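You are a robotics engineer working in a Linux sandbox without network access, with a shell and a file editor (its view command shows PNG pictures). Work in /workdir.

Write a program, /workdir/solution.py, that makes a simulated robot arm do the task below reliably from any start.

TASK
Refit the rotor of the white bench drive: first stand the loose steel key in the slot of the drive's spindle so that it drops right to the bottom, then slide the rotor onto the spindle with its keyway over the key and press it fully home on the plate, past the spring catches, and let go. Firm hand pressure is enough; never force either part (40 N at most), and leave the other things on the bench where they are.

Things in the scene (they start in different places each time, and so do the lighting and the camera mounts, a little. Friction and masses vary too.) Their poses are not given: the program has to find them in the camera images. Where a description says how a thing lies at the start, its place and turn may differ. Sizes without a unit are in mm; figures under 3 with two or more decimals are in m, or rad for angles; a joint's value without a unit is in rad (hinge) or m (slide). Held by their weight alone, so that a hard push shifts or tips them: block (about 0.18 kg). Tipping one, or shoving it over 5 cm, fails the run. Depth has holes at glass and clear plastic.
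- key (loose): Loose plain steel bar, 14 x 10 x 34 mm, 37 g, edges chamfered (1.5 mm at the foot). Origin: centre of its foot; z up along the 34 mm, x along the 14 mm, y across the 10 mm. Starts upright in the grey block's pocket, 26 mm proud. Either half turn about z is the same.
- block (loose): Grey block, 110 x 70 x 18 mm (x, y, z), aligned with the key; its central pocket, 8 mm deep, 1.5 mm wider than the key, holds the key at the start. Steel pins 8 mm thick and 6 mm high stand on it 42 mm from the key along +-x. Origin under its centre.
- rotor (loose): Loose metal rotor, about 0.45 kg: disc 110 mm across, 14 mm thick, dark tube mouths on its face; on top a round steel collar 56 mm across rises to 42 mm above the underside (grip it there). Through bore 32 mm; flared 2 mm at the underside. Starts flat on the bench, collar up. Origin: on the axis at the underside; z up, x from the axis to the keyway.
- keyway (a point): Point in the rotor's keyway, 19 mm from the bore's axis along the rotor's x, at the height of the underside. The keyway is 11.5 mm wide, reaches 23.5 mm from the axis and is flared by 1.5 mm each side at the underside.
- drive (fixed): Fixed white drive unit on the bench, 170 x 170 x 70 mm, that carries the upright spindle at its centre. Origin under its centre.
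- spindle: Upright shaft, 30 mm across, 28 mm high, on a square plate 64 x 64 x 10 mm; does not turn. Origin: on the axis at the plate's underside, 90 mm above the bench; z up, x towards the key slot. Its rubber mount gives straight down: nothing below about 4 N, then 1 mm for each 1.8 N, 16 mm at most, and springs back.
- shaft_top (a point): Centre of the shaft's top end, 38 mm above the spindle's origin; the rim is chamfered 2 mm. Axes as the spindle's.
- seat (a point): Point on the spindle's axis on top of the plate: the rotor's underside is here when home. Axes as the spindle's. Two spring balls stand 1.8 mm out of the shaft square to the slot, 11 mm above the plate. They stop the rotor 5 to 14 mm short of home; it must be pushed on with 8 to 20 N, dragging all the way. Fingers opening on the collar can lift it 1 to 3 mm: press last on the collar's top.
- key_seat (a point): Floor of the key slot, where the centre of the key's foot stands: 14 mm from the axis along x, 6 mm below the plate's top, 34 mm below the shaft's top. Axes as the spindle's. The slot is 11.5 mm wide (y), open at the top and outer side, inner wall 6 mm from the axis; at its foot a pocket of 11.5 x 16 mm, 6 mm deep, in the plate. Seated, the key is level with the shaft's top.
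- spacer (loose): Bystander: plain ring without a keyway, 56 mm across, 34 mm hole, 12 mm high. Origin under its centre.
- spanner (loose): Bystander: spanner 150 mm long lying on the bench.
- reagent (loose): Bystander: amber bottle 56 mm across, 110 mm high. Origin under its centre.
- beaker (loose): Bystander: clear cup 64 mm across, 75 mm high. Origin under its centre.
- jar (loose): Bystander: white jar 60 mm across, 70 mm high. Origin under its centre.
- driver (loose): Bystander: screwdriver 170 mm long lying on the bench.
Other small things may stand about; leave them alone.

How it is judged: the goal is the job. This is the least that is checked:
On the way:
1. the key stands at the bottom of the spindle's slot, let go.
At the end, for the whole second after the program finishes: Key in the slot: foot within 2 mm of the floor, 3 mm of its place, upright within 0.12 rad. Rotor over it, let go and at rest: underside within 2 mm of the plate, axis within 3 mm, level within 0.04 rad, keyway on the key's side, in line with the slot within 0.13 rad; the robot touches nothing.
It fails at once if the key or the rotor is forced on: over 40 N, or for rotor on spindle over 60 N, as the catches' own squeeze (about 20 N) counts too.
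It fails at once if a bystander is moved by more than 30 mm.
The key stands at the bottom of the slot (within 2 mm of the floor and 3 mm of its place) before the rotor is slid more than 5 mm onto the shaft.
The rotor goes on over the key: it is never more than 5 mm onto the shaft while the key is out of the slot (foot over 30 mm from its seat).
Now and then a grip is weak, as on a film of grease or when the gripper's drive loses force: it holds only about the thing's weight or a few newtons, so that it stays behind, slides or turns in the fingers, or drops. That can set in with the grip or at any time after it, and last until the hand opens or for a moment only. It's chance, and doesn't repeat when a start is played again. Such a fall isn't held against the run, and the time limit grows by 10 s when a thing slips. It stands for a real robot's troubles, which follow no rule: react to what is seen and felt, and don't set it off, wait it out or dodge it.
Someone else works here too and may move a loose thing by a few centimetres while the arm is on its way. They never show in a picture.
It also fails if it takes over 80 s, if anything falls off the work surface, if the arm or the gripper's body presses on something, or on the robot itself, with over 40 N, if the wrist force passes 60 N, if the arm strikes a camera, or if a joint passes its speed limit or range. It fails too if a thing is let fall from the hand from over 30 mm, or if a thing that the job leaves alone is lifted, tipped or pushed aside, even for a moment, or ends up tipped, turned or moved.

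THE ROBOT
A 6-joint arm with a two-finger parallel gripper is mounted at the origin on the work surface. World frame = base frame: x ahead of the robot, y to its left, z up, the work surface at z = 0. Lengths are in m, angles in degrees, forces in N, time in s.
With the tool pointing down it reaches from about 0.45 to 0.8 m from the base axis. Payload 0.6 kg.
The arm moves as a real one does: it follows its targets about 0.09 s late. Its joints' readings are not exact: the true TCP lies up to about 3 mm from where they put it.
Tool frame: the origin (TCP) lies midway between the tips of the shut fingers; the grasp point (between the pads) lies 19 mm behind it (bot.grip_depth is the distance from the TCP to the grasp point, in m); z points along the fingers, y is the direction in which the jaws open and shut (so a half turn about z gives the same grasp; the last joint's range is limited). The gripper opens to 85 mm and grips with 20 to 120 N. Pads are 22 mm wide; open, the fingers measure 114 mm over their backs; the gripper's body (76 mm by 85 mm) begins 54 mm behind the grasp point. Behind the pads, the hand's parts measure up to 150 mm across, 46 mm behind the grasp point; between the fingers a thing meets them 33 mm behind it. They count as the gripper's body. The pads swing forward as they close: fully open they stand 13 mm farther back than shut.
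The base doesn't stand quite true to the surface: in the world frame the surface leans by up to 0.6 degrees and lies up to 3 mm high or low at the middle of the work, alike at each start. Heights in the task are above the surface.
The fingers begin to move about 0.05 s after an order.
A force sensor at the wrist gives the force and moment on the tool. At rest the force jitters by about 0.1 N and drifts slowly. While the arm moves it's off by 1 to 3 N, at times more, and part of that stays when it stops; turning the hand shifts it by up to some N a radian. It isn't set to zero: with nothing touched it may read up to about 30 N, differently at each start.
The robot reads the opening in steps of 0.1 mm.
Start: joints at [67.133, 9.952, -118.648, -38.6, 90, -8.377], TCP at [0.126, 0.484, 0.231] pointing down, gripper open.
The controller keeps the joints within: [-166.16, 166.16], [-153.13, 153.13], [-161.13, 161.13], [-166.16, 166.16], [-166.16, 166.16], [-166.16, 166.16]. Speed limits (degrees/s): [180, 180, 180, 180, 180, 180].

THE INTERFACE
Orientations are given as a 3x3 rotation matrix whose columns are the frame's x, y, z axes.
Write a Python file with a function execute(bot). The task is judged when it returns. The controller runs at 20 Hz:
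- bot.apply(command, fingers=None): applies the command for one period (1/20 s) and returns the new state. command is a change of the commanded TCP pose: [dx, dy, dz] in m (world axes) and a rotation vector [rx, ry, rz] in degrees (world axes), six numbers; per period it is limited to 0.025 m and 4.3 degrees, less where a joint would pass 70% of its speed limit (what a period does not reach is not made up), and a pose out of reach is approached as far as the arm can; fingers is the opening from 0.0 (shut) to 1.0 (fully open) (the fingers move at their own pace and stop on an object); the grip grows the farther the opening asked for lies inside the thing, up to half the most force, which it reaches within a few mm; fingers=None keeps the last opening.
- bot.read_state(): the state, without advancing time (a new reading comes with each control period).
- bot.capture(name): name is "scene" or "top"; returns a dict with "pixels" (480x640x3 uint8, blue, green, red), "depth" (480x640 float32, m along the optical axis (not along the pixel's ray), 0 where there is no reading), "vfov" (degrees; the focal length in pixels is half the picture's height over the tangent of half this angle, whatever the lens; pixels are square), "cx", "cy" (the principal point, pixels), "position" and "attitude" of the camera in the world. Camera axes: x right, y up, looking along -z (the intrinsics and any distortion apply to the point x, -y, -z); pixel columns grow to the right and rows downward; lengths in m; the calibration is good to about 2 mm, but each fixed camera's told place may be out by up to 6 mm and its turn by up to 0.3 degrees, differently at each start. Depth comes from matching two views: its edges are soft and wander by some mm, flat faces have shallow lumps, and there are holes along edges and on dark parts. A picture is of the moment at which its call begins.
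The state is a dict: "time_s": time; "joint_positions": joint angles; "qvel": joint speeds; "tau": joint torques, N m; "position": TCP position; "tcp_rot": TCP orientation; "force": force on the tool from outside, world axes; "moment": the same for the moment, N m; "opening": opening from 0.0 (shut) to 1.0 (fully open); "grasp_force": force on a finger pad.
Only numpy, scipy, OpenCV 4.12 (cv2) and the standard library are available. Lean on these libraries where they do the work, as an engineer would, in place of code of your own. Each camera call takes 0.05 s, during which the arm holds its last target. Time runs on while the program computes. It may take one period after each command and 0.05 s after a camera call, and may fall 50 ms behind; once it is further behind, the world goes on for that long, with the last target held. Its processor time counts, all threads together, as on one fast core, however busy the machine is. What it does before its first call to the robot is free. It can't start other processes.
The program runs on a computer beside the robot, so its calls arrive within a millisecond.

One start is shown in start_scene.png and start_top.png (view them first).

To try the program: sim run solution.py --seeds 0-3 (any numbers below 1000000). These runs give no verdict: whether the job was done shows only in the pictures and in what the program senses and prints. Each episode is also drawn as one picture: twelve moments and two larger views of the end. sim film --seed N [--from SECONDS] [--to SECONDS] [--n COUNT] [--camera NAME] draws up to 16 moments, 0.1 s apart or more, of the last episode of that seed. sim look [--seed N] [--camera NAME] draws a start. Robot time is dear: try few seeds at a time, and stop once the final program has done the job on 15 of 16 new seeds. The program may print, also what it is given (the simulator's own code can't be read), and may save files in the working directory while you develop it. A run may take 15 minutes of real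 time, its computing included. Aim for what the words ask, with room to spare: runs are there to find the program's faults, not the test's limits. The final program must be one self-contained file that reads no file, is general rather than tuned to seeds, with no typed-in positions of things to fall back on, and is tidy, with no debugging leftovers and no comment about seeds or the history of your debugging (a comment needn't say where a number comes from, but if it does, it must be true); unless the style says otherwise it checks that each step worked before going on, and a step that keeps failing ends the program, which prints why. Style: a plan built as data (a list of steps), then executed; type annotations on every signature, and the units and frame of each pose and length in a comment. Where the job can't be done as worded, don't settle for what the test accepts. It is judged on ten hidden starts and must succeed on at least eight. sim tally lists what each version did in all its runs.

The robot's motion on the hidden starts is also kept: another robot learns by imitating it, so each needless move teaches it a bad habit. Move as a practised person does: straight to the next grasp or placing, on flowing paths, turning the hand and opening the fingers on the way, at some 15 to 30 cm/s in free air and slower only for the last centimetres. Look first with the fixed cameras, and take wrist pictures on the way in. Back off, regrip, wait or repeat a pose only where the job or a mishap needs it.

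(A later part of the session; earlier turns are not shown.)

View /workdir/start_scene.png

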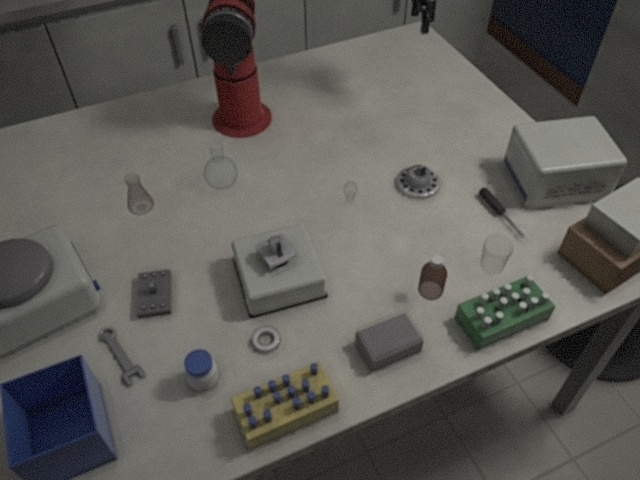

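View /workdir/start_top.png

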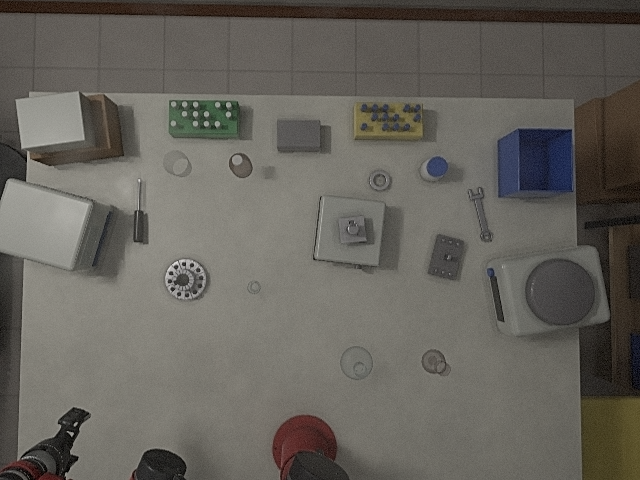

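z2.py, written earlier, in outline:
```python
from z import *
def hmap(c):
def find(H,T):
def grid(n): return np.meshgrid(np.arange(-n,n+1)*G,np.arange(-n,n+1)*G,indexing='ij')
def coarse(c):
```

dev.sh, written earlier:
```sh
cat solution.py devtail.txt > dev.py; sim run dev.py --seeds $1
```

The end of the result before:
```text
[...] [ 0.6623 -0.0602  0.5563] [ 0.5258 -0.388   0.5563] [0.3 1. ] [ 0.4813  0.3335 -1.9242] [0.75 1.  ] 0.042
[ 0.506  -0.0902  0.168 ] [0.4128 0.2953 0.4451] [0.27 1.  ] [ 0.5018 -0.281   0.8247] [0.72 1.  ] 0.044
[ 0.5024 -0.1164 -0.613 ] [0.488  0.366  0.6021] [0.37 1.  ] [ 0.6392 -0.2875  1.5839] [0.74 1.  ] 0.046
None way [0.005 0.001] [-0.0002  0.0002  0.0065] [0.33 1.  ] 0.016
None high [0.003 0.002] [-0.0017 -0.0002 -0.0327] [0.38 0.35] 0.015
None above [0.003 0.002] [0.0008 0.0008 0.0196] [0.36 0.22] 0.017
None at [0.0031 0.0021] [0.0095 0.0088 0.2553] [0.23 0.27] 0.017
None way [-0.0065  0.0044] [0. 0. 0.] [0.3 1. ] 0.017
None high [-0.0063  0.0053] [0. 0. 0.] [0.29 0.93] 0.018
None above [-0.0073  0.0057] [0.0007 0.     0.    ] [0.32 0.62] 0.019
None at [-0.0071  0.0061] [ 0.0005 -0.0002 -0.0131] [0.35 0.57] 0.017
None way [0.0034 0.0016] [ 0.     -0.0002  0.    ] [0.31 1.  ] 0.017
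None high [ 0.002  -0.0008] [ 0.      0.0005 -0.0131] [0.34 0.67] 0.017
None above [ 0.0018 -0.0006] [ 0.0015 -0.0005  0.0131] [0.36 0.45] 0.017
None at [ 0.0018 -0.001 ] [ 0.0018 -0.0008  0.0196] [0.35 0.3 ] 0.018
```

```bash
cd /workdir; sh dev.sh 0-2
```

```text
seed 0: ran (22.8 s)
  peaks (forces smoothed over 0.04 s; joint_speed as a share of its limit): {'wrist_N': 24.16, 'joint_speed': 0.36}
  printed:
     0.00 survey             p[124.9 482.5 227.3] yaw75 F[0. 0. 0.] w85.0 g0 off[] lift0.0
     4.65 pick the key       p[ 517.4 -294.1   32.5] yaw-27 F[ 0.8 -1.   0.1] w8.0 g60 off[[3.0, 2.0], [3.0, 2.1]] lift0.0
          unload from [-2.7 -0.2  4.3] z 130.6 [493.   56.9 130.6]
     8.90 enter the slot     p[492.9  56.5 130.8] yaw-2 F[ 0.6 -0.2 -0.6] w8.0 g60 off[[2.8, 1.4], [5.8, -1.0]] lift2.7
     9.60 drop the key       p[494.6  57.1 132.8] yaw-2 F[ 0.1 -0.1  0.2] w2.0 g0 off[[2.8, 1.4], [5.8, -1.0]] lift2.7
    12.40 pick the rotor     p[458.1 343.8  18.6] yaw43 F[-0.3  0.3  3.8] w53.8 g64 off[[4.3, 1.1], [4.6, 1.2]] lift2.7
    17.10 thread the rotor   p[480.9  56.4 127.3] yaw-136 F[-1.9 -0.9  8. ] w53.8 g65 off[[4.3, 1.1], [4.6, 1.2]] lift2.7
    18.15 release the rotor  p[480.4  56.5 161.1] yaw-136 F[ 0.  -0.   4.8] w44.3 g0 off[[4.3, 1.1], [4.6, 1.2]] lift2.7
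          unload from [-1.4  0.1 23.9] z 140.9 [480.7  56.2 140.9]
    20.85 press home         p[480.7  56.2 140.9] yaw-136 F[ 0.6 -1.1  2.3] w38.1 g1 off[[4.3, 1.1], [4.6, 1.2]] lift2.7
    21.40 withdraw           p[480.6  56.6 188.4] yaw-136 F[0.  0.4 0.2] w38.1 g0 off[[4.3, 1.1], [4.6, 1.2]] lift2.7
    The key is seated and the rotor is home.
    [ 0.4841  0.0593 -0.0262] {'block': array([ 0.52  , -0.2918, -0.4712]), 'rotor': array([0.4613, 0.345 , 3.1089])} Bench(slope=array([-0.0012, -0.0035]), depth_bias=0.012391990742675009)
    tag 11879
seed 1: ran (20.25 s)
  peaks (forces smoothed over 0.04 s; joint_speed as a share of its limit): {'wrist_N': 24.13, 'joint_speed': 0.51}
  printed:
     0.00 survey             p[124.9 482.5 227.3] yaw75 F[0. 0. 0.] w85.0 g0 off[] lift0.0
     3.10 pick the key       p[499.  250.1  31.3] yaw6 F[-0.7  0.1  1.2] w8.0 g59 off[[-6.5, 4.9], [-7.9, 5.7]] lift0.0
          unload from [-2.2 -0.8  4.6] z 130.8 [586.1  50.  130.8]
     7.00 enter the slot     p[585.8  49.9 130.8] yaw7 F[ 0.   0.1 -0.2] w8.0 g59 off[[-6.1, 5.8], [-6.5, 6.2]] lift2.9
     7.70 drop the key       p[587.8  49.7 133.5] yaw7 F[ 0.2 -0.1  0.3] w2.0 g0 off[[-6.1, 5.8], [-6.5, 6.2]] lift2.9
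    10.70 pick the rotor     p[ 409.9 -242.7   20.6] yaw-1 F[-0.4  0.2  5. ] w53.8 g65 off[[-6.3, 7.1], [-6.3, 8.0]] lift2.9
    14.70 thread the rotor   p[574.4  48.4 118.1] yaw-83 F[-0.6  0.3  7.1] w53.8 g65 off[[-6.3, 7.1], [-6.3, 8.0]] lift2.9
    15.75 release the rotor  p[574.3  48.3 152.3] yaw-83 F[-0.   0.5  3.1] w44.3 g0 off[[-6.3, 7.1], [-6.3, 8.0]] lift2.9
          unload from [-1.5 -0.1 24.2] z 141.6 [574.2  48.3 141.6]
    18.30 press home         p[574.2  48.3 141.6] yaw-83 F[ 0.9 -0.7  2. ] w38.1 g1 off[[-6.3, 7.1], [-6.3, 8.0]] lift2.9
    18.85 withdraw           p[574.7  48.8 189.9] yaw-83 F[0.5 0.6 1. ] w38.1 g0 off[[-6.3, 7.1], [-6.3, 8.0]] lift2.9
    The key is seated and the rotor is home.
    [0.5665 0.0554 0.1222] {'block': array([0.4913, 0.2553, 0.1113]), 'rotor': array([ 0.4028, -0.2342,  1.5577])} Bench(slope=array([-0.0023, -0.0011]), depth_bias=-0.005017731008329176)
    tag 27882
seed 2: ran (32.1 s)
  peaks (forces smoothed over 0.04 s; joint_speed as a share of its limit): {'wrist_N': 36.13, 'joint_speed': 0.46}; upsets: ['rotor was moved 19 mm at 10.3 s']
  printed:
     0.00 survey             p[124.9 482.5 227.3] yaw75 F[0. 0. 0.] w85.0 g0 off[] lift0.0
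     4.70 pick the key       p[ 520.2 -313.1   32.5] yaw8 F[-0.3 -0.2  0.6] w8.0 g60 off[[2.0, 0.1], [2.1, -0.9]] lift0.0
          unload from [-3.2 -1.4  6.8] z 131.2 [617.5 -39.4 131.2]
     8.50 enter the slot     p[616.8 -40.1 131.2] yaw-36 F[ 5.7 -2.6  0.3] w8.0 g60 off[[2.4, -1.8], [3.1, -1.3]] lift2.8
     9.20 drop the key       p[615.6 -40.7 130.8] yaw-36 F[-0.5 -0.2  0.3] w2.0 g0 off[[2.4, -1.8], [3.1, -1.3]] lift2.8
    10.90 pick the rotor     p[422.6 204.9  93.3] yaw-56 F[-0.8  0.8  1.1] w78.0 g0 off[[2.9, 0.5], [2.6, 1.8]] lift2.8
    pick the rotor: the rotor has been moved
    12.80 look for the rotor p[321.3 380.7 230.6] yaw-56 F[0.4 1.1 0.6] w85.0 g0 off[[2.9, 0.5], [2.6, 1.8]] lift2.8
    15.40 pick the rotor     p[436.2 191.   18.4] yaw-55 F[-0.4 -0.3  5.5] w53.8 g64 off[[2.0, 2.2], [2.5, 1.8]] lift2.8
    19.60 thread the rotor   p[606.2 -31.4 132.3] yaw99 F[-2.   0.6  7.4] w53.8 g65 off[[2.0, 2.2], [2.5, 1.8]] lift2.8
    20.65 release the rotor  p[606.1 -31.8 166.5] yaw99 F[-0.1  0.1  5. ] w44.3 g0 off[[2.0, 2.2], [2.5, 1.8]] lift2.8
          unload from [-2.8  0.9 24.5] z 154.3 [606.4 -29.9 154.3]
    24.10 press home         p[605.9 -30.2 156.6] yaw99 F[ 0.  -0.4 -0.5] w38.1 g0 off[[2.0, 2.2], [2.5, 1.8]] lift2.8
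    press home: the rotor stands 10.8 mm short of home
          unload from [-4.9  0.5 32.2] z 152.6 [607.6 -28.2 152.6]
    27.60 press home         p[607.2 -28.2 154.8] yaw99 F[ 0.3 -0.7 -0.3] w38.1 g0 off[[2.0, 2.2], [2.5, 1.8]] lift2.8
    press home: the rotor stands 9.1 mm short of home
          unload from [-8.1  0.9 34. ] z 151.8 [607.4 -26.6 151.8]
    30.70 press home         p[606.7 -26.3 153.6] yaw99 F[ 1.6 -1.5  0.4] w38.1 g2 off[[2.0, 2.2], [2.5, 1.8]] lift2.8
    press home: the rotor stands 8.3 mm short of home
    Stopped: 'press home' failed 3 times.
    [ 0.6094 -0.0301 -0.6261] {'block': array([ 0.522 , -0.3132,  0.1374]), 'rotor': array([0.4375, 0.1928, 2.9649])} Bench(slope=array([ 0.0031, -0.0042]), depth_bias=0.006355937161361124)
    tag 40534
seed 0 drawn, picture: /workdir/pics/film_22_0.png
seed 1 drawn, picture: /workdir/pics/film_22_1.png
seed 2 drawn, picture: /workdir/pics/film_22_2.png
3 run
```

```bash
cd /workdir; cat > L.py <<'E'
import pickle,sys,numpy as np
from scipy.spatial.transform import Rotation as Ro
np.set_printoptions(precision=1,suppress=True,linewidth=200,floatmode='fixed',sign=' ')
log,shots,sp,poses=pickle.load(open('data/r%s.pkl'%sys.argv[1],'rb'))
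t0,t1=float(sys.argv[2]),float(sys.argv[3]);k=int(sys.argv[4]) if len(sys.argv)>4 else 1
c,s=np.cos(sp[2]),np.sin(sp[2]);R=np.array([[c,s,0],[-s,c,0],[0,0,1]]);o=np.r_[sp[:2],0]
for n,tg,yaw,op,st,z in [l for l in log if t0<=l[4]['time_s']<=t1][::k]:
    print('%.2f'%st['time_s'],n[:9],R@(tg-o)*1e3,R@(st['position']-o)*1e3,'F',R@(st['force']-z),'M',R@st['moment']*100,'tilt',(R@st['tcp_rot'][:,2])[:2]*573/10,'w %.1f g %.0f'%(st['opening']*85,st['grasp_force']))
E
python3 L.py 40534 6.4 9.3; python3 L.py 40534 18 24.2 2; cat > Z.py <<'E'
import pickle,sys,numpy as np,cv2
from z2 import ortho
rows=[]
for t in sys.argv[1:]:
    log,shots,sp,poses=pickle.load(open('data/r%s.pkl'%t,'rb'));row=[]
    for sh in [x for x in shots if x[0]=='pick the rotor'][:3]+shots[-1:]:
        c=dict(sh[2]);c['pixels']=c['pixels'].astype('f4');row.append(np.clip(ortho(c,sp,.128,.08,400)*1.4,0,255).astype('u1'))
    rows.append(np.hstack(row+[0*row[0]]*(4-len(row))))
cv2.imwrite('va.png',np.vstack(rows))
E
python3 Z.py 11879 27882 40534
```

View /workdir/va.png

View /workdir/pics/film_22_2.png

```text
6.40 enter the [ 16.7 -11.7 177.2] [ 19.4 -25.2 181.3] F [-0.7 -0.3 -0.9] M [ 25.2   1.5   2.6] tilt [ 0.0  0.1] w 8.0 g 60
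6.45 enter the [ 15.0  -5.8 175.2] [ 17.0 -16.8 179.5] F [ 0.6  0.5  0.2] M [22.0 -1.3  1.9] tilt [ 0.0  0.1] w 8.0 g 60
6.50 enter the [ 13.9  -1.9 172.9] [ 14.4  -9.3 177.4] F [-0.3  0.6 -0.5] M [ 29.4   2.8   3.3] tilt [-0.1  0.1] w 8.0 g 60
6.55 enter the [  13.3    0.1  168.2] [ 12.8  -4.0 175.1] F [-0.1  1.2 -0.8] M [ 25.8   2.7   2.4] tilt [-0.1  0.0] w 8.0 g 60
6.65 enter the [ 13.1  -0.2 163.3] [  11.7    0.2  169.0] F [-0.8 -0.1 -2.3] M [ 23.1   5.6   2.2] tilt [-0.1  0.0] w 8.0 g 60
6.70 enter the [ 13.0  -0.3 160.3] [  12.6    0.2  166.8] F [ 0.1  0.3 -0.7] M [20.7 -1.5  1.4] tilt [ 0.0  0.0] w 8.0 g 60
6.75 enter the [ 12.9  -0.3 157.9] [  13.6    0.1  164.2] F [ 0.6  0.3  0.1] M [19.0 -4.7  2.0] tilt [ 0.2  0.1] w 8.0 g 60
6.80 enter the [ 12.9  -0.4 157.4] [ 12.9  -0.1 160.4] F [ 0.4  0.9 -0.9] M [22.7 -2.6  1.2] tilt [ 0.0  0.0] w 8.0 g 60
6.85 enter the [ 12.9  -0.4 156.9] [ 12.0  -0.7 157.2] F [-0.1 -0.2 -1.4] M [ 17.8   1.1   2.3] tilt [-0.2 -0.1] w 8.0 g 60
6.90 enter the [ 12.9  -0.4 155.9] [ 12.0  -0.8 156.2] F [-0.5 -0.3 -1.3] M [ 18.7   0.0   2.4] tilt [-0.2 -0.1] w 8.0 g 60
6.95 enter the [ 12.9  -0.4 154.9] [ 12.9  -0.4 156.8] F [-0.1  0.0 -0.4] M [21.6 -1.8  3.5] tilt [ 0.0  0.0] w 8.0 g 60
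7.00 enter the [ 12.9  -0.4 154.4] [ 13.6  -0.1 156.8] F [ 0.1  0.2  0.0] M [20.9 -3.6  2.2] tilt [ 0.1  0.1] w 8.0 g 60
7.05 enter the [ 12.9  -0.4 153.1] [ 13.4  -0.2 155.7] F [-0.3 -0.4  0.2] M [19.3 -0.6  1.9] tilt [ 0.1  0.1] w 8.0 g 60
7.10 enter the [ 12.9  -0.4 151.9] [ 13.1  -0.3 154.4] F [-0.5 -0.4  0.1] M [18.7 -0.1  2.1] tilt [ 0.0  0.0] w 8.0 g 60
7.15 enter the [ 12.9  -0.4 150.6] [ 13.1  -0.3 153.1] F [-0.2  0.0  0.5] M [18.1 -0.5  2.8] tilt [ 0.0  0.0] w 8.0 g 60
7.20 enter the [ 12.9  -0.4 149.4] [ 13.1  -0.4 151.8] F [-0.0 -0.5  0.3] M [19.4 -1.5  2.5] tilt [ 0.0  0.0] w 8.0 g 60
7.25 enter the [ 12.9  -0.4 148.1] [ 13.0  -0.4 150.4] F [-0.5 -0.6 -0.0] M [20.9 -0.0  1.6] tilt [ 0.0  0.0] w 8.0 g 60
7.30 enter the [ 12.9  -0.4 146.9] [ 12.9  -0.4 149.0] F [-0.2 -0.2  0.2] M [ 19.5   0.1   2.6] tilt [-0.0  0.0] w 8.0 g 60
7.35 enter the [ 12.9  -0.4 145.6] [ 13.2  -0.7 147.8] F [-1.0 -1.7  1.5] M [-13.2   5.8   3.3] tilt [ 0.0 -0.1] w 8.0 g 60
7.40 enter the [ 12.8  -0.6 144.4] [ 13.7  -1.2 147.0] F [-0.5 -2.9  2.2] M [-34.5   1.7   3.4] tilt [ 0.1 -0.1] w 8.0 g 60
7.45 enter the [ 12.7  -1.0 143.1] [ 14.0  -1.6 146.0] F [-0.2 -3.9  3.0] M [-58.2   1.7   4.7] tilt [ 0.2 -0.1] w 8.0 g 60
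7.50 enter the [ 12.7  -1.6 141.9] [ 13.8  -1.9 144.5] F [ 0.3 -2.9  1.1] M [-36.2  -7.6   2.9] tilt [ 0.1 -0.1] w 8.0 g 60
7.55 enter the [ 12.7  -2.1 140.6] [ 12.8  -2.0 142.4] F [-0.1 -2.0  0.3] M [-19.2  -1.0   2.8] tilt [-0.0 -0.1] w 8.0 g 60
7.60 enter the [ 12.7  -2.3 139.4] [ 12.3  -2.1 140.8] F [-0.4 -1.5  0.3] M [-7.6  0.1  4.1] tilt [-0.1 -0.1] w 8.0 g 60
7.65 enter the [ 12.2  -2.4 138.1] [ 12.5  -2.2 139.8] F [-0.2 -1.6  0.3] M [ 0.0  0.2  3.0] tilt [-0.1 -0.0] w 8.0 g 60
7.70 enter the [ 11.7  -2.5 136.9] [ 12.5  -2.2 138.9] F [-0.2 -0.8  0.2] M [ 1.6 -4.1  3.6] tilt [-0.0  0.0] w 8.0 g 60
7.75 enter the [ 11.2  -2.5 135.6] [ 12.1  -2.3 137.8] F [ 0.2 -0.7 -0.4] M [ 11.4 -18.3   3.2] tilt [ 0.0  0.0] w 8.0 g 60
7.80 enter the [ 10.7  -2.5 134.4] [ 12.0  -2.3 136.9] F [ 1.0 -0.4  0.6] M [ 19.1 -32.3   1.7] tilt [ 0.1  0.1] w 8.0 g 60
7.85 enter the [ 10.6  -2.5 133.1] [ 12.0  -2.5 136.1] F [ 1.7 -0.7  0.5] M [ 18.0 -47.2   0.9] tilt [ 0.1  0.1] w 8.0 g 60
7.90 enter the [ 10.8  -2.6 131.9] [ 12.0  -2.6 135.0] F [ 2.1 -0.9  0.6] M [ 18.5 -59.7   0.9] tilt [ 0.2  0.1] w 8.0 g 60
7.95 enter the [ 11.0  -2.7 130.6] [ 12.0  -2.6 133.8] F [ 2.4 -0.6  0.9] M [ 17.3 -62.3   1.3] tilt [ 0.2  0.1] w 8.0 g 60
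8.00 enter the [ 11.3  -2.8 129.4] [ 12.0  -2.7 132.4] F [ 3.1 -0.4  1.0] M [ 18.6 -69.2   1.7] tilt [ 0.1  0.1] w 8.0 g 60
8.05 enter the [ 11.8  -2.9 128.1] [ 12.0  -2.7 131.0] F [ 2.0 -0.5  3.0] M [ 11.7 -53.9   1.1] tilt [ 0.1  0.0] w 8.0 g 62
8.10 enter the [ 12.0  -2.9 126.9] [ 12.1  -2.6 130.1] F [-1.7 -3.0  6.8] M [-38.3  38.0   2.8] tilt [ 0.1  0.0] w 8.0 g 62
8.15 enter the [ 11.7  -3.4 127.6] [ 12.1  -2.6 128.8] F [-2.4 -3.3  7.9] M [-48.8  54.0   2.1] tilt [ 0.1  0.0] w 8.0 g 64
8.20 enter the [ 11.3  -3.9 128.5] [ 12.1  -2.6 128.3] F [-1.4 -1.8  7.6] M [-17.0  28.9   1.6] tilt [ 0.1  0.0] w 8.0 g 64
8.25 enter the [ 11.2  -4.2 129.3] [ 12.1  -2.6 129.0] F [-1.3 -1.4  7.2] M [-9.2 18.4  0.6] tilt [ 0.1  0.1] w 8.0 g 63
8.30 enter the [ 11.0  -4.3 130.0] [ 12.1  -2.7 129.7] F [ 0.1 -0.1  5.7] M [ 18.1 -11.2   0.9] tilt [ 0.2  0.1] w 8.0 g 63
8.35 enter the [ 11.0  -4.3 130.5] [ 12.0  -2.7 130.5] F [ 1.2  0.5  4.6] M [ 27.0 -29.1   1.3] tilt [ 0.2  0.2] w 8.0 g 63
8.40 enter the [ 11.1  -4.3 130.9] [ 12.0  -2.8 131.2] F [ 3.4  1.7  1.3] M [ 52.3 -78.1   0.1] tilt [ 0.2  0.2] w 8.0 g 61
8.45 enter the [ 11.5  -4.3 131.4] [ 11.9  -3.2 131.1] F [ 5.3  1.8  0.8] M [  61.4 -107.3   -0.8] tilt [ 0.1  0.1] w 8.0 g 61
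8.50 enter the [ 11.9  -4.3 131.9] [ 11.9  -3.8 131.2] F [ 6.1  1.3  0.3] M [  52.2 -131.9   -1.3] tilt [ 0.1  0.1] w 8.0 g 60
8.55 drop the  [ 11.9  -4.3 131.9] [ 11.8  -3.9 131.2] F [ 6.1  2.2 -0.7] M [  74.0 -133.9   -1.8] tilt [ 0.0  0.1] w 8.0 g 60
8.60 drop the  [ 11.9  -4.3 131.9] [ 11.8  -3.9 131.2] F [ 6.3  2.2 -1.0] M [  76.0 -138.7   -0.6] tilt [ 0.0  0.1] w 8.0 g 60
8.65 drop the  [ 11.9  -4.3 131.9] [ 11.8  -3.9 131.1] F [ 6.5  2.6 -1.2] M [  82.1 -142.7   -1.4] tilt [-0.0  0.1] w 8.6 g 43
8.70 drop the  [ 11.9  -4.3 131.9] [ 11.1  -3.9 130.8] F [ 0.8  1.0  4.4] M [ 51.5 -20.3   2.2] tilt [-0.1  0.1] w 12.5 g 2
8.75 drop the  [ 11.9  -4.3 131.9] [ 10.7  -3.6 130.8] F [ 1.1  2.0  2.3] M [ 54.3 -43.1   5.2] tilt [-0.2  0.0] w 16.7 g 2
8.80 drop the  [ 11.9  -4.3 131.9] [ 11.0  -4.0 130.8] F [ 0.8 -0.8  1.7] M [24.8 -7.9  2.8] tilt [-0.1  0.0] w 17.0 g 0
8.85 drop the  [ 11.9  -4.3 131.9] [ 11.0  -4.0 130.8] F [ 0.4  1.0  1.5] M [41.2 -7.1  1.7] tilt [-0.2  0.0] w 17.0 g 0
8.90 drop the  [ 11.9  -4.3 131.9] [ 10.8  -4.1 130.8] F [ 0.6  0.9  1.4] M [ 35.9 -17.9   2.9] tilt [-0.2 -0.0] w 17.0 g 1
8.95 drop the  [ 11.9  -4.3 131.9] [ 10.8  -4.2 130.8] F [ 0.4  0.8  1.5] M [ 42.1 -13.8   2.5] tilt [-0.2 -0.0] w 17.0 g 1
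9.00 drop the  [ 11.9  -4.3 131.9] [ 11.1  -5.0 130.9] F [-0.8 -1.9  2.0] M [-11.1   9.1   4.4] tilt [-0.1 -0.1] w 12.5 g 1
9.05 drop the  [ 11.9  -4.3 131.9] [ 11.3  -5.3 130.9] F [ 0.1 -1.5  1.6] M [-4.8 -1.0  2.8] tilt [-0.1 -0.1] w 7.4 g 1
9.10 drop the  [ 11.9  -4.3 131.9] [ 11.1  -5.1 130.7] F [-0.3 -0.5  1.0] M [ 8.4 -3.4  3.5] tilt [-0.1 -0.1] w 2.5 g 0
9.15 drop the  [ 11.9  -4.3 131.9] [ 11.1  -5.0 130.8] F [ 0.1 -0.6  0.3] M [18.2 -0.8  2.7] tilt [-0.2 -0.1] w 2.0 g 0
9.20 drop the  [ 11.9  -4.3 131.9] [ 11.2  -5.0 130.8] F [-0.3 -0.4  0.3] M [19.2 -1.9  2.0] tilt [-0.1 -0.1] w 2.0 g 0
9.25 pick the  [ 11.9  -4.3 133.2] [ 11.2  -4.9 130.9] F [ 0.1  0.5 -0.9] M [20.3 -1.9  3.0] tilt [-0.1 -0.1] w 2.0 g 0
9.30 pick the  [ 11.9  -4.3 135.4] [ 11.0  -5.0 131.2] F [ 0.0  0.3 -1.4] M [20.4 -1.2  1.7] tilt [-0.2 -0.1] w 2.6 g 0
18.00 thread th [-18.5   0.9 176.0] [-33.9   3.2 174.5] F [ 0.6 -0.1 -7.0] M [-7.0 15.6 -5.5] tilt [-0.5 -0.2] w 53.8 g 64
18.10 thread th [ -6.9  -2.6 172.4] [-20.0  -0.9 172.1] F [ 0.8  1.1 -7.6] M [-7.4 10.9 -4.1] tilt [-0.4 -0.2] w 53.8 g 64
18.20 thread th [ -3.1  -3.8 166.9] [ -9.6  -4.4 168.3] F [ 2.6 -0.4 -6.9] M [-14.9   0.1  -4.4] tilt [-0.5 -0.2] w 53.8 g 64
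18.30 thread th [ -3.1  -3.8 160.5] [ -6.8  -5.2 162.2] F [ 0.8  0.3 -7.1] M [-13.2  11.0  -4.0] tilt [-0.5 -0.3] w 53.8 g 64
18.40 thread th [ -3.1  -3.8 156.1] [ -6.1  -4.6 156.8] F [ 0.8  0.6 -7.9] M [-7.8 14.8 -4.5] tilt [-0.4 -0.2] w 53.8 g 64
18.50 thread th [ -3.1  -3.8 154.6] [ -5.3  -4.3 153.9] F [ 0.2  0.7 -8.3] M [-11.8  16.2  -4.3] tilt [-0.3 -0.2] w 53.8 g 64
18.60 thread th [ -3.1  -3.8 153.1] [ -3.8  -3.6 154.0] F [ 0.9  0.6 -7.4] M [-9.2 11.0 -4.6] tilt [-0.1 -0.0] w 53.8 g 64
18.70 thread th [ -3.1  -3.8 150.6] [ -3.5  -3.5 152.7] F [ 0.2 -0.5  0.9] M [-10.1  15.1  -4.0] tilt [-0.0  0.0] w 53.8 g 64
18.80 thread th [ -3.1  -3.8 148.1] [ -3.3  -3.6 150.2] F [ 0.2 -0.0  0.7] M [-11.1  16.0  -3.5] tilt [-0.0 -0.0] w 53.8 g 64
18.90 thread th [ -3.1  -3.8 145.6] [ -3.4  -3.7 147.5] F [-0.0 -0.1  0.2] M [-10.7  15.5  -4.5] tilt [-0.0 -0.0] w 53.8 g 64
19.00 thread th [ -3.1  -3.8 143.1] [ -3.2  -3.7 145.1] F [-0.0 -0.2  0.1] M [-9.8 14.9 -4.4] tilt [-0.0 -0.0] w 53.8 g 64
19.10 thread th [ -3.1  -3.8 140.6] [ -3.1  -3.7 142.7] F [ 0.1 -0.2  0.5] M [-7.6 14.3 -4.0] tilt [-0.0  0.0] w 53.8 g 64
19.20 thread th [ -3.1  -3.8 138.1] [ -3.1  -3.7 140.2] F [-0.1 -0.4  0.7] M [-8.1 13.9 -4.7] tilt [-0.0  0.0] w 53.8 g 64
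19.30 thread th [ -3.1  -3.8 135.6] [ -3.1  -3.6 137.7] F [ 0.3  0.0  0.6] M [-6.3 12.7 -5.4] tilt [-0.0  0.0] w 53.8 g 64
19.40 thread th [ -3.1  -3.8 133.1] [ -3.1  -3.6 135.2] F [ 0.1  0.0  0.6] M [-5.6 14.2 -4.2] tilt [ 0.0  0.0] w 53.8 g 64
19.50 thread th [ -3.1  -3.8 130.6] [ -2.1  -3.2 134.1] F [-0.3 -0.3  4.3] M [-15.9  18.1  -5.2] tilt [ 0.2  0.1] w 53.8 g 64
19.60 thread th [ -3.3  -3.8 128.1] [ -1.8  -2.9 132.3] F [-1.9 -0.7  7.4] M [-19.9  38.5  -6.2] tilt [ 0.3  0.1] w 53.8 g 65
19.70 release t [ -3.3  -3.8 128.1] [ -1.8  -2.9 130.5] F [-1.9 -0.4  9.5] M [-14.9  30.4  -5.4] tilt [ 0.3  0.2] w 53.8 g 65
19.80 release t [ -3.3  -3.8 128.1] [ -2.4  -3.2 129.4] F [-1.8  0.6  5.3] M [-2.1 51.3 -9.1] tilt [ 0.1  0.1] w 59.3 g 1
19.90 release t [ -3.3  -3.8 128.1] [ -3.3  -4.1 127.6] F [-0.5 -0.5  4.6] M [-12.3  15.7  -5.5] tilt [-0.0 -0.0] w 66.0 g 0
20.00 release t [ -3.2  -3.8 129.4] [ -3.2  -4.0 127.8] F [ 0.2 -0.3  5.0] M [-9.9 14.1 -4.9] tilt [-0.0 -0.0] w 66.0 g 0
20.10 release t [ -2.9  -3.6 138.0] [ -4.9  -5.0 127.8] F [-0.3 -0.4  3.2] M [-12.7  16.2  -4.9] tilt [-0.4 -0.2] w 66.0 g 0
20.20 release t [ -2.4  -3.3 150.4] [ -3.9  -4.4 138.1] F [-0.3  0.6  4.3] M [-9.5 15.3 -4.0] tilt [-0.3 -0.1] w 66.0 g 0
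20.30 release t [ -2.0  -3.0 161.5] [ -2.0  -3.4 152.6] F [ 0.3 -0.4  5.2] M [-9.3 15.4 -4.2] tilt [ 0.0  0.0] w 66.0 g 0
20.40 release t [ -1.8  -2.9 166.3] [ -1.2  -3.1 163.5] F [ 0.3  0.2  5.5] M [-11.6  15.7  -4.5] tilt [ 0.1  0.1] w 66.0 g 0
20.50 release t [ -1.8  -2.9 166.3] [ -0.8  -2.8 167.6] F [ 0.1  0.0  5.6] M [-9.0 15.1 -5.1] tilt [ 0.2  0.1] w 61.0 g 0
20.60 release t [ -1.8  -2.9 166.3] [ -2.1  -3.5 165.8] F [-0.3 -0.3  3.9] M [-10.6  18.2  -4.4] tilt [-0.1 -0.1] w 49.8 g 0
20.70 press hom [ -1.8  -2.9 164.5] [ -1.4  -3.2 166.8] F [ 0.0  0.2  0.2] M [-10.6  14.0  -4.6] tilt [ 0.0  0.0] w 38.7 g 0
20.80 press hom [ -1.8  -2.9 161.0] [ -1.1  -3.0 164.8] F [ 0.0 -0.1  0.3] M [-9.8 15.6 -4.3] tilt [ 0.1  0.0] w 38.1 g 0
20.90 press hom [ -1.8  -2.9 157.5] [ -1.6  -3.1 160.5] F [-0.0 -0.9 -0.0] M [-11.3  14.7  -6.1] tilt [-0.0 -0.0] w 38.1 g 0
21.00 press hom [ -1.8  -2.9 154.0] [ -1.7  -3.1 156.7] F [ 0.0  0.0 -0.0] M [-11.1  15.2  -5.3] tilt [-0.0 -0.0] w 38.1 g 0
21.10 press hom [ -1.8  -2.9 150.5] [ -1.1  -2.7 154.1] F [-0.8 -0.1  2.7] M [-15.3  26.4  -4.7] tilt [ 0.1  0.0] w 37.9 g 1
21.20 press hom [ -1.8  -2.9 147.0] [ -0.4  -1.9 152.1] F [-1.3 -0.0  5.6] M [ 2.8 22.5 -2.8] tilt [ 0.3  0.2] w 38.1 g 3
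21.30 press hom [ -2.0  -2.9 143.5] [  0.1  -1.3 149.6] F [-2.4  0.4  8.6] M [ 5.8 37.8 -1.7] tilt [ 0.4  0.3] w 38.1 g 5
21.40 press hom [ -2.6  -2.8 140.0] [  0.6  -0.6 147.6] F [-2.4  0.0 11.4] M [ 9.3 43.3 -0.7] tilt [ 0.6  0.4] w 38.1 g 6
21.50 press hom [ -3.5  -2.9 136.5] [  0.8  -0.3 145.3] F [-3.8 -0.9 15.3] M [-21.7  77.5  -1.7] tilt [ 0.7  0.4] w 38.1 g 8
21.60 press hom [ -4.8  -3.3 133.0] [  0.8  -0.2 143.2] F [-4.9 -2.4 19.0] M [-43.9  88.9  -1.5] tilt [ 0.9  0.5] w 38.1 g 10
21.70 press hom [ -6.5  -4.2 131.8] [  0.4  -0.3 141.6] F [-2.7 -1.2 20.8] M [-21.5  46.5   3.0] tilt [ 1.1  0.6] w 38.1 g 10
21.80 press hom [ -7.2  -4.5 130.6] [  0.1  -0.4 141.6] F [-1.3 -0.5 20.8] M [-2.5 14.5  3.4] tilt [ 1.3  0.7] w 38.1 g 10
21.90 press hom [ -7.3  -4.5 129.4] [ -0.1  -0.4 141.1] F [-1.4 -0.2 21.6] M [  2.8  18.7   4.6] tilt [ 1.4  0.8] w 38.1 g 11
22.00 press hom [ -7.6  -4.5 128.2] [ -0.2  -0.3 140.2] F [-2.0 -0.5 23.0] M [-7.0 33.1  5.1] tilt [ 1.5  0.8] w 38.1 g 11
22.10 press hom [ -7.8  -4.6 127.6] [ -0.2  -0.3 139.4] F [-2.6 -0.9 24.1] M [-15.2  40.3   5.0] tilt [ 1.5  0.8] w 38.1 g 12
22.20 press hom [ -7.8  -4.6 127.6] [ -0.2  -0.3 139.2] F [-2.9 -1.0 24.5] M [-18.2  42.0   5.4] tilt [ 1.5  0.8] w 38.1 g 12
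22.30 press hom [ -8.2  -4.7 129.6] [ -0.2  -0.3 139.2] F [-2.6 -0.7 24.5] M [-17.3  41.1   4.7] tilt [ 1.5  0.8] w 38.1 g 12
22.40 press hom [ -8.6  -4.8 133.6] [ -0.7  -0.4 140.8] F [  0.9   0.9  20.8] M [ 37.5 -34.2   5.3] tilt [ 1.5  0.8] w 38.1 g 10
22.50 press hom [ -8.2  -4.4 137.6] [ -1.6  -0.6 143.8] F [  3.2   2.9  16.1] M [ 80.0 -86.4  -1.7] tilt [ 1.4  0.8] w 38.1 g 9
22.60 press hom [ -7.0  -3.4 141.5] [ -2.2  -0.8 146.0] F [  3.7   2.0  12.9] M [ 58.1 -79.1  -4.0] tilt [ 1.1  0.6] w 38.1 g 7
22.70 press hom [ -5.9  -2.8 144.7] [ -2.3  -0.9 147.8] F [  2.8   1.5  10.7] M [ 35.9 -63.3  -5.1] tilt [ 0.9  0.5] w 38.1 g 6
22.80 press hom [ -5.1  -2.4 147.1] [ -2.3  -0.9 149.2] F [ 2.3  0.7  8.4] M [ 23.2 -47.0  -4.8] tilt [ 0.7  0.4] w 38.1 g 5
22.90 press hom [ -4.6  -2.2 148.8] [ -2.3  -1.0 150.4] F [ 2.0  0.7  6.8] M [ 18.3 -42.2  -6.2] tilt [ 0.5  0.3] w 38.1 g 4
23.00 press hom [ -4.1  -2.0 150.0] [ -2.4  -1.1 151.1] F [ 1.7  0.2  6.0] M [ 10.8 -33.6  -5.8] tilt [ 0.4  0.2] w 38.1 g 3
23.10 press hom [ -3.8  -2.0 151.1] [ -2.4  -1.1 151.8] F [ 1.6  0.6  4.9] M [  9.8 -28.6  -6.4] tilt [ 0.3  0.2] w 38.1 g 3
23.20 press hom [ -3.5  -1.9 151.8] [ -2.5  -1.1 152.3] F [ 1.6  0.8  4.5] M [  8.0 -27.9  -4.3] tilt [ 0.2  0.2] w 38.1 g 2
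23.30 press hom [ -3.2  -1.8 152.5] [ -2.6  -1.4 152.5] F [ 1.9  0.3  4.4] M [  2.3 -30.8  -4.7] tilt [ 0.2  0.1] w 38.1 g 2
23.40 press hom [ -2.8  -1.7 153.1] [ -2.7  -1.5 152.9] F [ 1.8  0.4  4.0] M [ -2.8 -33.4  -7.3] tilt [ 0.1  0.0] w 38.1 g 2
23.50 press hom [ -2.4  -1.7 153.7] [ -2.7  -1.5 153.1] F [ 1.6 -0.2  4.0] M [ -4.1 -31.3  -6.4] tilt [ 0.0 -0.0] w 38.1 g 2
23.60 press hom [ -2.1  -1.7 154.3] [ -2.6  -1.5 153.5] F [ 1.4 -0.2  3.3] M [ -4.4 -24.2  -7.5] tilt [-0.0 -0.0] w 38.1 g 2
23.70 press hom [ -1.9  -1.7 154.9] [ -2.6  -1.6 153.9] F [ 1.3  0.2  2.9] M [  0.4 -16.5  -5.2] tilt [-0.1 -0.0] w 38.1 g 1
23.80 press hom [ -1.7  -1.6 155.5] [ -2.5  -1.6 154.3] F [ 1.1  0.4  2.2] M [ 1.8 -9.7 -5.5] tilt [-0.1 -0.0] w 38.1 g 1
23.90 press hom [ -1.7  -1.6 156.3] [ -2.5  -1.7 154.7] F [ 0.6  0.2  1.5] M [ 1.5 -3.5 -4.6] tilt [-0.1 -0.0] w 38.1 g 1
24.00 press hom [ -1.7  -1.6 157.7] [ -2.7  -1.8 155.4] F [ 0.4  0.1  0.3] M [-0.8  5.6 -4.1] tilt [-0.2 -0.1] w 38.1 g 0
24.10 press hom [ -1.7  -1.6 158.5] [ -2.7  -2.1 156.6] F [ 0.2 -0.3 -0.5] M [-12.0  15.5  -4.4] tilt [-0.2 -0.1] w 38.1 g 0
24.20 press hom [ -1.7  -1.6 155.0] [ -2.1  -1.8 157.6] F [-0.6 -0.5 -0.2] M [-11.1  16.6  -5.6] tilt [-0.1 -0.0] w 38.1 g 0
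```

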